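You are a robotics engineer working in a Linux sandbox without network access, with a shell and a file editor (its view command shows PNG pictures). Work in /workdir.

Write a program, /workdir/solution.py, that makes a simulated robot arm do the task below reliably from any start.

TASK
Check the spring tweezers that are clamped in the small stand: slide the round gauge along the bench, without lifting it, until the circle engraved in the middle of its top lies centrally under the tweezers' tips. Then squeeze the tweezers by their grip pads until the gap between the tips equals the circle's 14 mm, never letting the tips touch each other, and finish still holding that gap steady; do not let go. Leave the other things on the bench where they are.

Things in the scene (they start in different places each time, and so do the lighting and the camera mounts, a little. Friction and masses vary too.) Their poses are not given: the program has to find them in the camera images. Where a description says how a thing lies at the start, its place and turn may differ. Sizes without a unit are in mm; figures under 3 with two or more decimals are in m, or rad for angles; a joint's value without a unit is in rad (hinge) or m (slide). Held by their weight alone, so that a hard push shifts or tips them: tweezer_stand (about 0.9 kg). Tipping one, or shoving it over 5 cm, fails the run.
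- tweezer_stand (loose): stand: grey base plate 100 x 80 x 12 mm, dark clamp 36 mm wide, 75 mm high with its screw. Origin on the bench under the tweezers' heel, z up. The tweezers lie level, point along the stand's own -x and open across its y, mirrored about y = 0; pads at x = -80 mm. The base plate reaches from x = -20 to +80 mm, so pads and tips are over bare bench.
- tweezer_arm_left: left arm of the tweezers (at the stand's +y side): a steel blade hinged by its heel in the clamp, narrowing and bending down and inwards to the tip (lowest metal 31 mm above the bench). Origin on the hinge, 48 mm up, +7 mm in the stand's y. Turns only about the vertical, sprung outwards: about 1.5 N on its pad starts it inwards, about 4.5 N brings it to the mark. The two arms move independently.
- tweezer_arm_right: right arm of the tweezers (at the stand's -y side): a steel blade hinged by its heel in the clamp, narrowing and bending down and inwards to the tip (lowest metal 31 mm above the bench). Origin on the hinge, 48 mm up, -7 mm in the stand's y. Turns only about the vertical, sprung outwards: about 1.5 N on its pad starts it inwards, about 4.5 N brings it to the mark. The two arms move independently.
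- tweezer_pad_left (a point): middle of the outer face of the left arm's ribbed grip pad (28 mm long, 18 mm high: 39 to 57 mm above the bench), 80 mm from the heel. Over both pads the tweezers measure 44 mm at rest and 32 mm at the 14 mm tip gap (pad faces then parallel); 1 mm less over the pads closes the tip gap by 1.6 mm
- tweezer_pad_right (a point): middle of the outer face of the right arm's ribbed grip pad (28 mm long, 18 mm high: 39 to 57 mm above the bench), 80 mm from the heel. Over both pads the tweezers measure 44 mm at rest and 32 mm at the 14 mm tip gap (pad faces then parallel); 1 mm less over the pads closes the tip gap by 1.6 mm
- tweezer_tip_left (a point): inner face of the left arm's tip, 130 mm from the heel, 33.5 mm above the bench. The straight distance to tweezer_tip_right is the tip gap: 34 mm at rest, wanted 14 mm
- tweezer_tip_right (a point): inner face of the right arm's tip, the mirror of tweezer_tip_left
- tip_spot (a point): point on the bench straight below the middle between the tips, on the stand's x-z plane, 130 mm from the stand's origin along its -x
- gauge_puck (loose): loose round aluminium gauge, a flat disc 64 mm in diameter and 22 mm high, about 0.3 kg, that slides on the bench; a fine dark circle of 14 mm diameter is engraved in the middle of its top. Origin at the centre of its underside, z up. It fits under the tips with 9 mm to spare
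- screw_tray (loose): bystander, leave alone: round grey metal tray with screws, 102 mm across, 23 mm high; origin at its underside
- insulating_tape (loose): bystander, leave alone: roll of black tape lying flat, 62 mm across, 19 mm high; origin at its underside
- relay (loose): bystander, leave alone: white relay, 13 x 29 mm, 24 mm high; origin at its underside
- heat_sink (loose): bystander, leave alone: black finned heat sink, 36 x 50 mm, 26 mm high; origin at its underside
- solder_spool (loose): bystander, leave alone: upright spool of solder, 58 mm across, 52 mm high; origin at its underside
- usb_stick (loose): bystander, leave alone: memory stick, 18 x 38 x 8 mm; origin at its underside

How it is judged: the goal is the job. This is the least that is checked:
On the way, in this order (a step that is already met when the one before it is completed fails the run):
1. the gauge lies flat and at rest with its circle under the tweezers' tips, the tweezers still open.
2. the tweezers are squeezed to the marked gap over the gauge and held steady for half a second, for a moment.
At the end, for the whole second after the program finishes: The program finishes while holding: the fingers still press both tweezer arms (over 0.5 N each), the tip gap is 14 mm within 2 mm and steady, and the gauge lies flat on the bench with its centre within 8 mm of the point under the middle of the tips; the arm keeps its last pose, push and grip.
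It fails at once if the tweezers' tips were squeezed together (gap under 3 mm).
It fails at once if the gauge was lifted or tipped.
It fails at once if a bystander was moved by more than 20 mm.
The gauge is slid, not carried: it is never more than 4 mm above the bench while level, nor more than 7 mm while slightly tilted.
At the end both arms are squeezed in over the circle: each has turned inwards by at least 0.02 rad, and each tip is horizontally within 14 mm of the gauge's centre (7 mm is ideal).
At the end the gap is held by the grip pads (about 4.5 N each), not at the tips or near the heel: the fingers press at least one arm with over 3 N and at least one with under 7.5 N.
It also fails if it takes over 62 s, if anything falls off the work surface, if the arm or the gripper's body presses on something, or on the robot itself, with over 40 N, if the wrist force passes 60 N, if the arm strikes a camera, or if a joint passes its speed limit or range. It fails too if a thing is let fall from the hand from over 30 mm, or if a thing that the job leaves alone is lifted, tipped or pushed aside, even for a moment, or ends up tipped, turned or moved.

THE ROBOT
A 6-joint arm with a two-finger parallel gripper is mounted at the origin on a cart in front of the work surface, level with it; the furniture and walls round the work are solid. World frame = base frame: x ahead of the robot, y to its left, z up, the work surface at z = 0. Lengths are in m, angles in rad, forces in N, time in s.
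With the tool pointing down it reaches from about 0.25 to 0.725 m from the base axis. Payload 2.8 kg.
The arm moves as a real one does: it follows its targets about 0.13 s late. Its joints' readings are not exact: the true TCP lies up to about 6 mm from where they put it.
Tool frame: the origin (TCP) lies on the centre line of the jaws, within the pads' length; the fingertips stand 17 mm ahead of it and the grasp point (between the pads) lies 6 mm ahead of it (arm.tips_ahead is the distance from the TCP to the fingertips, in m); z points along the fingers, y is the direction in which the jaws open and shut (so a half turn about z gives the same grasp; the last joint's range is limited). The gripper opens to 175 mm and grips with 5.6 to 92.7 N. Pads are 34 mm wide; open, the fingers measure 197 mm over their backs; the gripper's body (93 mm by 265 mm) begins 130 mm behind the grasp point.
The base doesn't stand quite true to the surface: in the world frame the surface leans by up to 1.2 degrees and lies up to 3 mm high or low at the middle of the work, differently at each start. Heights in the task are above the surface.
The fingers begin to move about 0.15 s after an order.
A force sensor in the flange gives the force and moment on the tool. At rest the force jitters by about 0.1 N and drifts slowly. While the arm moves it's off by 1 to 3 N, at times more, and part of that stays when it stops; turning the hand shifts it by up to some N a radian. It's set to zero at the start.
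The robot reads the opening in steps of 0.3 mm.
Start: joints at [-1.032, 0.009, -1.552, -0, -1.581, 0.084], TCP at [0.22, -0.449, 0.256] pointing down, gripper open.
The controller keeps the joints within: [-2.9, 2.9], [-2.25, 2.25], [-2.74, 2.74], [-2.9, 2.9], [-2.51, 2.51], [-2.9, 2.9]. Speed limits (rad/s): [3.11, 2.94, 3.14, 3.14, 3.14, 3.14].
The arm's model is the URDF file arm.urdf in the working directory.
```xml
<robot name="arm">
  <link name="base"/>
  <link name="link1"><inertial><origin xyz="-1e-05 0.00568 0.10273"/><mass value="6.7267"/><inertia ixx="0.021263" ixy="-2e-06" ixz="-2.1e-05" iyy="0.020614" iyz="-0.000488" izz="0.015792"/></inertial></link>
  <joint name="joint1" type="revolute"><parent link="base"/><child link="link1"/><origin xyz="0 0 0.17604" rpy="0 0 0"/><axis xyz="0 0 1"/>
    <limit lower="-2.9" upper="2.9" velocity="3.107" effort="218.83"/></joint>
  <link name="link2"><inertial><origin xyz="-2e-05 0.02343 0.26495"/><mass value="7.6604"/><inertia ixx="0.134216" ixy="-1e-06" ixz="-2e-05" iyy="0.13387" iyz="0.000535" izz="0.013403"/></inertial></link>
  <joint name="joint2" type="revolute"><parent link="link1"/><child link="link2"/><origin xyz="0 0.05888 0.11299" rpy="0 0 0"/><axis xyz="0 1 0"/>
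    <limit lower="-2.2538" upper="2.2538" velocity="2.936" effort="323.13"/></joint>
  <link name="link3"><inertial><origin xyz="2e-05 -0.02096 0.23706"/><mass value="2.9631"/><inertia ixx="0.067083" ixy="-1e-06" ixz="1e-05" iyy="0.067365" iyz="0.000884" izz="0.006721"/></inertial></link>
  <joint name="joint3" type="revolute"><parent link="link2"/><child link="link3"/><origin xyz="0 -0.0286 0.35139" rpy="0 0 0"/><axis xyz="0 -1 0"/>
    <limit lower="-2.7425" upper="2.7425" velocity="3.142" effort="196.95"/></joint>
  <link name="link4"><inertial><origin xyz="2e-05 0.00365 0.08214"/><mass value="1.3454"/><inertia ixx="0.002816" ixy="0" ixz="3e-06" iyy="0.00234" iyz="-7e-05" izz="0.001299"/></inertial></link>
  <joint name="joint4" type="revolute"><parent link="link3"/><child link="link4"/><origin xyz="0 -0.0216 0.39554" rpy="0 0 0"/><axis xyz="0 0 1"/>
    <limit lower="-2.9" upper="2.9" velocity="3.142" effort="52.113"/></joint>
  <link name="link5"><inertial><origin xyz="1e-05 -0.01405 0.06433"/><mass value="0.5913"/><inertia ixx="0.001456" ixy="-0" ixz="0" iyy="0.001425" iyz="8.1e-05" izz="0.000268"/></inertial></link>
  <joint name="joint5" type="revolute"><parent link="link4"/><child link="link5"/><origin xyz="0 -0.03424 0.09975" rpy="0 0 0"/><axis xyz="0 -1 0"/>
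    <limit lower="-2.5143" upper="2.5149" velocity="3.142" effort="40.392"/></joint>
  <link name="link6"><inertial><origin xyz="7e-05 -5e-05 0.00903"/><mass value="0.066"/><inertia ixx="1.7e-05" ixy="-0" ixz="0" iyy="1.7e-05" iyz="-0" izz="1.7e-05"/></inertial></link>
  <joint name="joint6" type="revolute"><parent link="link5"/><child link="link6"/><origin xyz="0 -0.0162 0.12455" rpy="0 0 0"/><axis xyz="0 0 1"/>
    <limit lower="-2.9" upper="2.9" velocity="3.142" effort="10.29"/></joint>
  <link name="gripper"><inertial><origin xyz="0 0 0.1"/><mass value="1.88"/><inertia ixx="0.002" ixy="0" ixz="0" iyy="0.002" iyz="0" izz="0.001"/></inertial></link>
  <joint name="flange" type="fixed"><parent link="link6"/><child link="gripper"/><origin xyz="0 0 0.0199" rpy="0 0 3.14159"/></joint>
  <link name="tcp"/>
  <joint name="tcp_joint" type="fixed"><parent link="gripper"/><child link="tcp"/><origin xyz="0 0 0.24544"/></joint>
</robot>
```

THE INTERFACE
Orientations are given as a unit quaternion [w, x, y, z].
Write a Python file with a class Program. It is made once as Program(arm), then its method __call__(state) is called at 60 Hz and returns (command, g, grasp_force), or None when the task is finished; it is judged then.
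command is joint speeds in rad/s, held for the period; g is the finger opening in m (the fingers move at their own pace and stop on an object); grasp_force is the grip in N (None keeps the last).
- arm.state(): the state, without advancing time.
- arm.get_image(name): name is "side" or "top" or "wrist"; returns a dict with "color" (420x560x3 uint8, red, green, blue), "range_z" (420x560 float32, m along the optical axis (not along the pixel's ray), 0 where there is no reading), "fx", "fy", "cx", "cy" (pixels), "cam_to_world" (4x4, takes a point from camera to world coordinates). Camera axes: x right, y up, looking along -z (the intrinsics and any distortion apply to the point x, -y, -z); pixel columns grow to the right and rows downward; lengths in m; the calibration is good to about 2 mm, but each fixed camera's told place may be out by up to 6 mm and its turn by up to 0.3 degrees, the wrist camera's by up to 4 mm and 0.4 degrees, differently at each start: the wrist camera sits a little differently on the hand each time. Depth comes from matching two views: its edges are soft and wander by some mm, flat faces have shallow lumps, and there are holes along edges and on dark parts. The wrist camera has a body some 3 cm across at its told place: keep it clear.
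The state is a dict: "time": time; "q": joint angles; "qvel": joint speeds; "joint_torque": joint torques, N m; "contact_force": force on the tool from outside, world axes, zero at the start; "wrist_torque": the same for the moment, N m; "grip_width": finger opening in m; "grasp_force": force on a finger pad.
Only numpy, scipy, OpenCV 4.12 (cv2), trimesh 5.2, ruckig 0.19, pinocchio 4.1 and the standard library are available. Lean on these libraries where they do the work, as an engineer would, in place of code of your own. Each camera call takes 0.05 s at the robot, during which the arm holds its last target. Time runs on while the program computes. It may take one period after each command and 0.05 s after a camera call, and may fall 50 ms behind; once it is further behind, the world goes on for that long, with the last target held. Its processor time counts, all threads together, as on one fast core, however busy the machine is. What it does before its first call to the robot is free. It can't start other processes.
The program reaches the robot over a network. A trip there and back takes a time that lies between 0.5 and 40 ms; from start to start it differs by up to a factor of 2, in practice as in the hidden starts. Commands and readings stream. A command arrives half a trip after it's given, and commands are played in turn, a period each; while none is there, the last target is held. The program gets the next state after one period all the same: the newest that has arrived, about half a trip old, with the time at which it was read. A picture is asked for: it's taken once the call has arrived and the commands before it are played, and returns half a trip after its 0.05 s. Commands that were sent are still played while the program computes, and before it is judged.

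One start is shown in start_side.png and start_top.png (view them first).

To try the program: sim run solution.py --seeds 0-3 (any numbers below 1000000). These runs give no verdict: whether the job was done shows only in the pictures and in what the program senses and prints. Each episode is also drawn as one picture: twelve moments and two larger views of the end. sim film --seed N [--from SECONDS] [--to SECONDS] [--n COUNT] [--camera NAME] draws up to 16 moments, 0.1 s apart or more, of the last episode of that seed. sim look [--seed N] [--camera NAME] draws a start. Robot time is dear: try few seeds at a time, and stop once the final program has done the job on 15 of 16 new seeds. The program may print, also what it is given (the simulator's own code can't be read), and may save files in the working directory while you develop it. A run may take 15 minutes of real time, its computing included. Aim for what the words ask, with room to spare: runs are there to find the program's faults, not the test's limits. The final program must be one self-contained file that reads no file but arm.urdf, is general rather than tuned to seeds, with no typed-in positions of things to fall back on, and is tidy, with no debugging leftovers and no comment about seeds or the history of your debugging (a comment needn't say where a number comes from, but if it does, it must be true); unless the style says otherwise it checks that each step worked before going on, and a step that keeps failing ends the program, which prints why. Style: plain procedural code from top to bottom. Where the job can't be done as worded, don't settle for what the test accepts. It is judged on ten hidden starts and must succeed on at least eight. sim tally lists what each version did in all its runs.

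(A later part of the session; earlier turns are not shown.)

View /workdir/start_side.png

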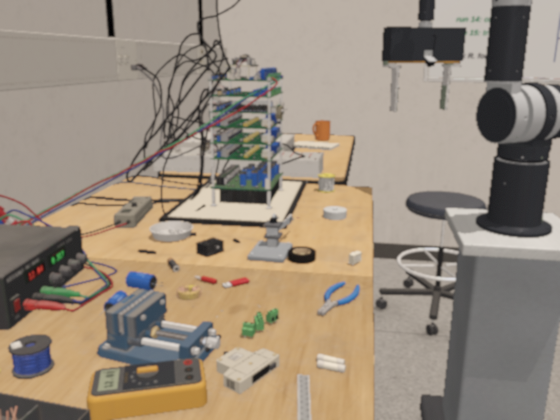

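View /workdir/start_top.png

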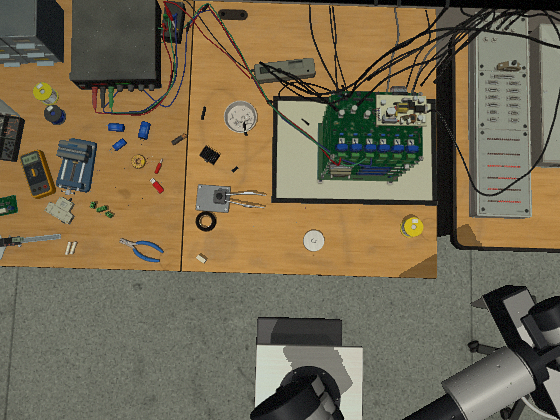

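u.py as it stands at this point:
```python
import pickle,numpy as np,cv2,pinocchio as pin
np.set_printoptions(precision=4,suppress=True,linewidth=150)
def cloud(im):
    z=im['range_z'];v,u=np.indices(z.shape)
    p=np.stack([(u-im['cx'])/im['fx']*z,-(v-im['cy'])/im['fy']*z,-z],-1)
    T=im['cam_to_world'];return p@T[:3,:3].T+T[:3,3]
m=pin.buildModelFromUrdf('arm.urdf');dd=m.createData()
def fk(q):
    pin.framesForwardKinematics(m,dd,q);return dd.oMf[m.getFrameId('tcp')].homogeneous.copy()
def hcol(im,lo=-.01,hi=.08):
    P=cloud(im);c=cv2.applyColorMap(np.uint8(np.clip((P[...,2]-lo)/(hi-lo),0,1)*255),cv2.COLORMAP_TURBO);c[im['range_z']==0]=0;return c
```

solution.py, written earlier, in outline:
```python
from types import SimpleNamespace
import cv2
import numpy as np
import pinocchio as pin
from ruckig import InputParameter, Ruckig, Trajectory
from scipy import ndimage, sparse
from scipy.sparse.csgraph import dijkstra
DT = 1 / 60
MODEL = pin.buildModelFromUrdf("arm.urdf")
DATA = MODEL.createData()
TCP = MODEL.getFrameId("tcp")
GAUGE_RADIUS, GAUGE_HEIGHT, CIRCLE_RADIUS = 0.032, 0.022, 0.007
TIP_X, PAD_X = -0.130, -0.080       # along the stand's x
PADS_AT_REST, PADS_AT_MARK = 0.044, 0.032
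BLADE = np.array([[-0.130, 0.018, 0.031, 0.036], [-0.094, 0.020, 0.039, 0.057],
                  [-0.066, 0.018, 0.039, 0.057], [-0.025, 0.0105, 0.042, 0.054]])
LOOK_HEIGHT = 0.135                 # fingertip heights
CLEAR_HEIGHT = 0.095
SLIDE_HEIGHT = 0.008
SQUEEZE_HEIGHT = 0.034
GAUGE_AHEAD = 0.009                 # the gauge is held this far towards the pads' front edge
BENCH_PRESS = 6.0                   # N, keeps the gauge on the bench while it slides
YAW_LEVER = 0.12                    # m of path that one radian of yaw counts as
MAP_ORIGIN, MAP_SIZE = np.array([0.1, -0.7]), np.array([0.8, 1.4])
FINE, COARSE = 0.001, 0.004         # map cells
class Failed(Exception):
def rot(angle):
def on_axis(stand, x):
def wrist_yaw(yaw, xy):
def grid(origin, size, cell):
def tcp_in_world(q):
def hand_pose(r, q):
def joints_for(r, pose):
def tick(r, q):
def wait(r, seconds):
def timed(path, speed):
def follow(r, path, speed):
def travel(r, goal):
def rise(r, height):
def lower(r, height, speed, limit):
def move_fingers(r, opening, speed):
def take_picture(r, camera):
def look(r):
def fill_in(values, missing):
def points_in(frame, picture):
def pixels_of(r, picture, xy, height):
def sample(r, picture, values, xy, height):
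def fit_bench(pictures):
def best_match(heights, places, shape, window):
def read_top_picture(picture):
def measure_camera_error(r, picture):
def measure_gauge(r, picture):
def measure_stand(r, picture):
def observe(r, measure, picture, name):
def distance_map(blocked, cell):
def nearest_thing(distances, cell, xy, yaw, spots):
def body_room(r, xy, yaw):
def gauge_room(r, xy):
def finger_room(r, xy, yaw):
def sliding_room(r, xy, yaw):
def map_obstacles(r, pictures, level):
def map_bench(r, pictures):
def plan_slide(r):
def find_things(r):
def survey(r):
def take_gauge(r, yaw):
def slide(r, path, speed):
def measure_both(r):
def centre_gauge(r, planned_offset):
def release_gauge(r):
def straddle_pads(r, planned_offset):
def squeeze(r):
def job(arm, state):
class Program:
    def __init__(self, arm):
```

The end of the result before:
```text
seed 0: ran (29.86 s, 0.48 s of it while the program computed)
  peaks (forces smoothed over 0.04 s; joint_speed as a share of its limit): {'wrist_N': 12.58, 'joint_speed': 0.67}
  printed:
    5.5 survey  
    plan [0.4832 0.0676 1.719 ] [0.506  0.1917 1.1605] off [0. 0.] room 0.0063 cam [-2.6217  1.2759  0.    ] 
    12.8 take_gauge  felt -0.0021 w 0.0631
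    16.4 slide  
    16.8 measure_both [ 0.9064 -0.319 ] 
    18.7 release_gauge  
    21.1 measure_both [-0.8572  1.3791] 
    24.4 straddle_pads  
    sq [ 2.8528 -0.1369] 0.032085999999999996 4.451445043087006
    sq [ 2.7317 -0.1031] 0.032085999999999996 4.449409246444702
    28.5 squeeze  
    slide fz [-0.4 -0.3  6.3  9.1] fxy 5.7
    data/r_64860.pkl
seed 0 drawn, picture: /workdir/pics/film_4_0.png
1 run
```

View /workdir/pics/film_4_0.png

```bash
cd /workdir; cat > v.py <<'E'
import sys,pickle;from u import hcol;from solution import *
np.set_printoptions(precision=4,suppress=True,linewidth=160)
def mapimg(L):
    e=[e for e in L['ev'] if e[0]=='map_bench'][0];r=SimpleNamespace(**e[1]);map_bench(r,*e[2])
    im=np.zeros(r.gauge_map.shape+(3,),np.uint8)+255;im[r.finger_map<0]=(255,200,150);im[r.gauge_map<0]=90
    t=cv2.resize(r.tall_map,None,fx=4,fy=4)[:800,:1400];im[t<0]=(0,0,200)
    px=lambda p:tuple(np.int32((p-MAP_ORIGIN)/FINE)[::-1].tolist())
    for c in(r.gauge,on_axis(r.stand,TIP_X)):cv2.circle(im,px(c),32,(0,160,0))
    p=[e for e in L['ev'] if e[0]=='plan_slide'][-1][3]
    if p is not None:
        for x in p:cv2.circle(im,px(x[:2]),1,(255,0,0))
        for x in(p[0],p[-1]):
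            for a,b,c,d in((-.026,.008,.032,.043),(-.026,.008,-.032,-.043),(-.0555,.0375,-.1325,.1325)):
                cv2.polylines(im,[np.array([px(x[:2]+rot(x[2])@v) for v in((a,c),(b,c),(b,d),(a,d))])],1,(255,0,255))
    return im[240:720,400:1130][::-1,::-1]
if __name__=='__main__':
    L=pickle.load(open(sys.argv[1],'rb'))
    ims=L['ims'][-3:]
    a=np.vstack([np.hstack([cv2.resize(f(i)[40:300,200:440],None,fx=2.5,fy=2.5,interpolation=cv2.INTER_CUBIC) for i in ims]) for f in(lambda i:i['color'][...,::-1],lambda i:hcol(i,0,.06))])
    m=mapimg(L);m=np.pad(m,((0,0),(0,a.shape[1]-m.shape[1]),(0,0)))
    cv2.imwrite('pics/m.png',np.vstack([a,m]))
    for t in L['ticks'][::8]:
        if 9<t[1]<18 or t[1]>24:print(t[0],'%.2f z%.2f'%(t[1],t[4]*1e3),(np.array(t[6:9])-t[11:]).round(1),'%.1f %.1f'%(t[9]*1e3,t[10]))
E
python v.py data/r_64860.pkl
```

View /workdir/pics/m.png

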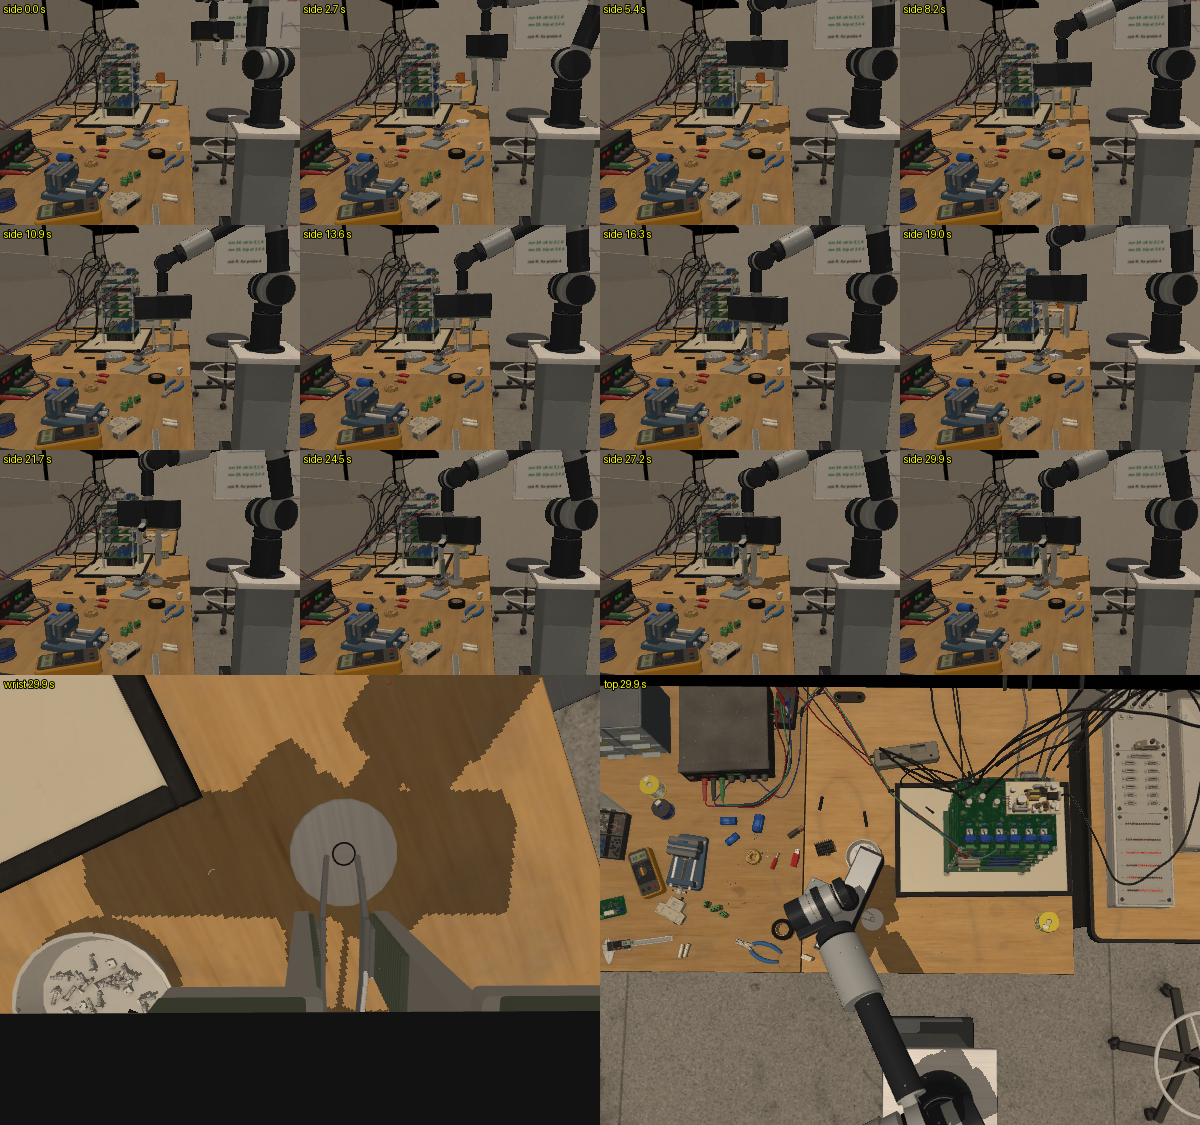

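```text
take_gauge 9.10 z7.00 [ -6.9 -17.9   0. ] 75.0 0.0
take_gauge 9.23 z7.00 [ -6.8 -18.    0.2] 75.0 0.0
take_gauge 9.37 z7.00 [ -6.5 -18.    0. ] 75.0 0.0
take_gauge 9.50 z6.79 [ -6.8 -18.    0. ] 75.0 0.0
take_gauge 9.63 z5.86 [ -6.3 -18.    0.3] 75.0 0.0
take_gauge 9.77 z4.93 [ -6.9 -18.    0.3] 75.0 0.0
take_gauge 9.90 z4.00 [ -6.8 -17.9   0.2] 75.0 0.0
take_gauge 10.03 z3.06 [ -6.5 -17.8   0.1] 75.0 0.0
take_gauge 10.17 z2.13 [ -6.7 -17.6   0.5] 75.0 0.0
take_gauge 10.30 z1.20 [ -6.3 -18.2   0.5] 75.0 0.0
take_gauge 10.43 z0.26 [ -6.2 -17.9   0.3] 75.0 0.0
take_gauge 10.57 z-0.67 [ -6.5 -18.    0.3] 75.0 0.0
take_gauge 10.70 z-1.60 [ -5.9 -17.8   0.6] 75.0 0.0
take_gauge 10.83 z-2.54 [ -6.6 -17.9   0.5] 75.0 0.0
take_gauge 10.97 z-3.35 [ -9.2 -17.5  11.7] 75.0 5.8
take_gauge 11.10 z-0.79 [ -9.7 -18.3  12.5] 75.0 6.1
take_gauge 11.23 z4.88 [ -6.2 -16.9  -0.3] 75.0 0.0
take_gauge 11.37 z5.88 [ -7.2 -18.   -0.3] 75.0 0.0
take_gauge 11.50 z5.88 [ -6.5 -17.7  -1.1] 75.0 0.0
take_gauge 11.63 z5.88 [ -6.7 -17.8  -0.1] 75.0 0.0
take_gauge 11.77 z5.88 [-0.  -0.1 -0.1] 75.0 0.0
take_gauge 11.90 z5.88 [ 0.3  0.  -0.3] 75.0 0.0
take_gauge 12.03 z5.88 [ 0.2 -0.1 -0.3] 71.8 0.0
take_gauge 12.17 z5.88 [ 0.1  0.1 -0.3] 66.8 0.0
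take_gauge 12.30 z5.88 [-0.1  0.3 -0.4] 63.1 25.0
take_gauge 12.43 z5.88 [-0.1  0.3 -0.3] 63.1 25.0
take_gauge 12.57 z5.88 [ 0.   0.3 -0.4] 63.1 25.0
take_gauge 12.70 z5.88 [ 0.1  0.3 -0.4] 63.1 25.0
slide 12.83 z5.85 [ 0.1  0.2 -0.2] 63.1 25.0
slide 12.97 z5.72 [-0.   0.1 -0.2] 63.1 25.0
slide 13.10 z5.60 [ 0.   0.2 -0.5] 63.1 25.0
slide 13.23 z5.47 [ 0.1  0.3 -0.3] 63.1 25.0
slide 13.37 z5.35 [-0.1  0.3 -0.2] 63.1 25.0
slide 13.50 z5.22 [ 0.1  0.2 -0.3] 63.1 25.0
slide 13.63 z5.09 [-0.1  0.1 -0.3] 63.1 25.0
slide 13.77 z4.98 [ 0.1 -1.8  3. ] 63.1 25.0
slide 13.90 z4.96 [-0.7 -1.4  2.2] 63.1 25.0
slide 14.03 z4.89 [-0.6 -1.1  4.5] 63.1 25.0
slide 14.17 z4.90 [-0.3 -1.4  8.1] 63.1 25.0
slide 14.30 z4.93 [-0.5 -1.6  7.3] 63.1 25.0
slide 14.43 z4.95 [-1.  -1.7  5.6] 63.1 25.0
slide 14.57 z4.96 [-1.4 -1.8  6.6] 63.1 25.0
slide 14.70 z4.96 [-1.7 -0.8  5.6] 63.1 25.0
slide 14.83 z4.97 [-2.9 -0.5  5.5] 63.1 25.0
slide 14.97 z4.96 [-3.1 -0.   6.2] 63.1 25.0
slide 15.10 z4.95 [-3.3  1.2  6.4] 63.1 25.0
slide 15.23 z4.95 [-2.8  0.9  5.3] 63.1 25.0
slide 15.37 z4.93 [-3.5  0.5  4.9] 63.1 25.0
slide 15.50 z4.91 [-4.5  1.2  5.4] 63.1 25.0
slide 15.63 z4.92 [-4.3  1.5  7.5] 63.1 25.0
slide 15.77 z4.95 [-4.5  1.3  8.6] 63.1 25.0
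slide 15.90 z5.00 [-4.4  1.6  8. ] 63.1 25.0
slide 16.03 z5.04 [-4.   1.3  7.8] 63.1 25.0
slide 16.17 z5.06 [-4.9  1.2  7.2] 63.1 25.0
slide 16.30 z5.09 [-4.5  0.9  7.3] 63.1 25.0
slide 16.43 z5.13 [-5.   0.9  9.1] 63.1 25.0
measure_both 16.57 z5.14 [-3.8  1.8  7.9] 63.1 25.0
measure_both 16.70 z5.14 [-3.9  1.5  6.9] 63.1 25.0
release_gauge 16.89 z5.14 [-3.9  1.4  6.6] 63.1 25.0
release_gauge 17.02 z5.14 [-4.1  1.4  6.7] 63.1 25.0
release_gauge 17.16 z5.14 [-4.1  1.5  6.8] 63.1 25.0
release_gauge 17.29 z5.14 [-4.6  3.  -0.4] 63.6 0.0
release_gauge 17.43 z5.14 [-3.8  3.4 -0.2] 67.9 0.0
release_gauge 17.56 z5.14 [-4.   3.2 -0.3] 68.9 0.0
release_gauge 17.69 z5.14 [-4.   3.2 -0.3] 68.9 0.0
release_gauge 17.82 z5.39 [-3.7  3.2 -0.1] 68.9 0.0
release_gauge 17.96 z11.75 [-3.6  4.1  0.5] 68.9 0.0
straddle_pads 24.01 z34.91 [12.4 13.4  0.7] 60.0 0.0
straddle_pads 24.14 z31.91 [13.  13.5  0.6] 60.0 0.0
straddle_pads 24.27 z31.88 [13.2 13.2  0.5] 60.0 0.0
squeeze 24.41 z31.88 [13.  13.3  1. ] 60.0 0.0
squeeze 24.54 z31.88 [13.1 13.1  0.9] 59.7 0.0
squeeze 24.68 z31.88 [13.3 13.1  1. ] 55.8 0.0
squeeze 24.81 z31.88 [12.6 13.2  0.9] 51.0 0.0
squeeze 24.94 z31.88 [12.6 13.1  0.5] 50.0 0.1
squeeze 25.07 z31.88 [13.  13.   0.7] 50.0 0.0
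squeeze 25.21 z31.88 [12.9 13.1  0.9] 50.0 0.0
squeeze 25.34 z31.88 [12.8 13.2  0.6] 50.0 0.0
squeeze 25.48 z31.88 [12.1 12.9  0.6] 48.4 0.4
squeeze 25.61 z31.88 [12.1 12.7  0.7] 46.8 0.3
squeeze 25.74 z31.88 [11.9 11.5  1.7] 45.2 1.7
squeeze 25.88 z31.88 [11.6 11.   2.7] 43.7 2.0
squeeze 26.01 z31.88 [11.7 10.8  2.5] 42.1 2.3
squeeze 26.14 z31.88 [11.7 10.9  2.6] 40.5 2.5
squeeze 26.27 z31.88 [11.5 10.6  2.7] 38.9 2.8
squeeze 26.41 z31.88 [11.6 10.8  2.7] 37.3 3.1
squeeze 26.54 z31.88 [11.7 10.9  3. ] 35.8 3.3
squeeze 26.68 z31.88 [11.7 10.8  3. ] 34.2 3.6
squeeze 26.81 z31.88 [11.6 10.5  3.3] 32.6 4.1
squeeze 26.94 z31.88 [11.6 10.7  3.5] 32.1 4.4
squeeze 27.07 z31.88 [11.6 10.5  3.5] 32.1 4.5
squeeze 27.21 z31.88 [11.5 10.5  3.5] 32.1 4.5
squeeze 27.34 z31.88 [11.8 10.5  3.8] 32.1 4.5
squeeze 27.48 z31.88 [11.6 10.7  3.6] 32.1 4.5
squeeze 27.61 z31.88 [11.6 10.4  3.6] 32.1 4.5
squeeze 27.74 z31.88 [11.7 10.4  3.5] 32.1 4.4
squeeze 27.88 z31.88 [11.7 10.5  3.6] 32.1 4.4
squeeze 28.01 z31.88 [11.7 10.2  3.6] 32.1 4.4
squeeze 28.14 z31.88 [11.7 10.6  3.5] 32.1 4.4
squeeze 28.27 z31.88 [11.8 10.5  3.5] 32.1 4.4
squeeze 28.41 z31.88 [11.8 10.5  3.7] 32.1 4.4
```

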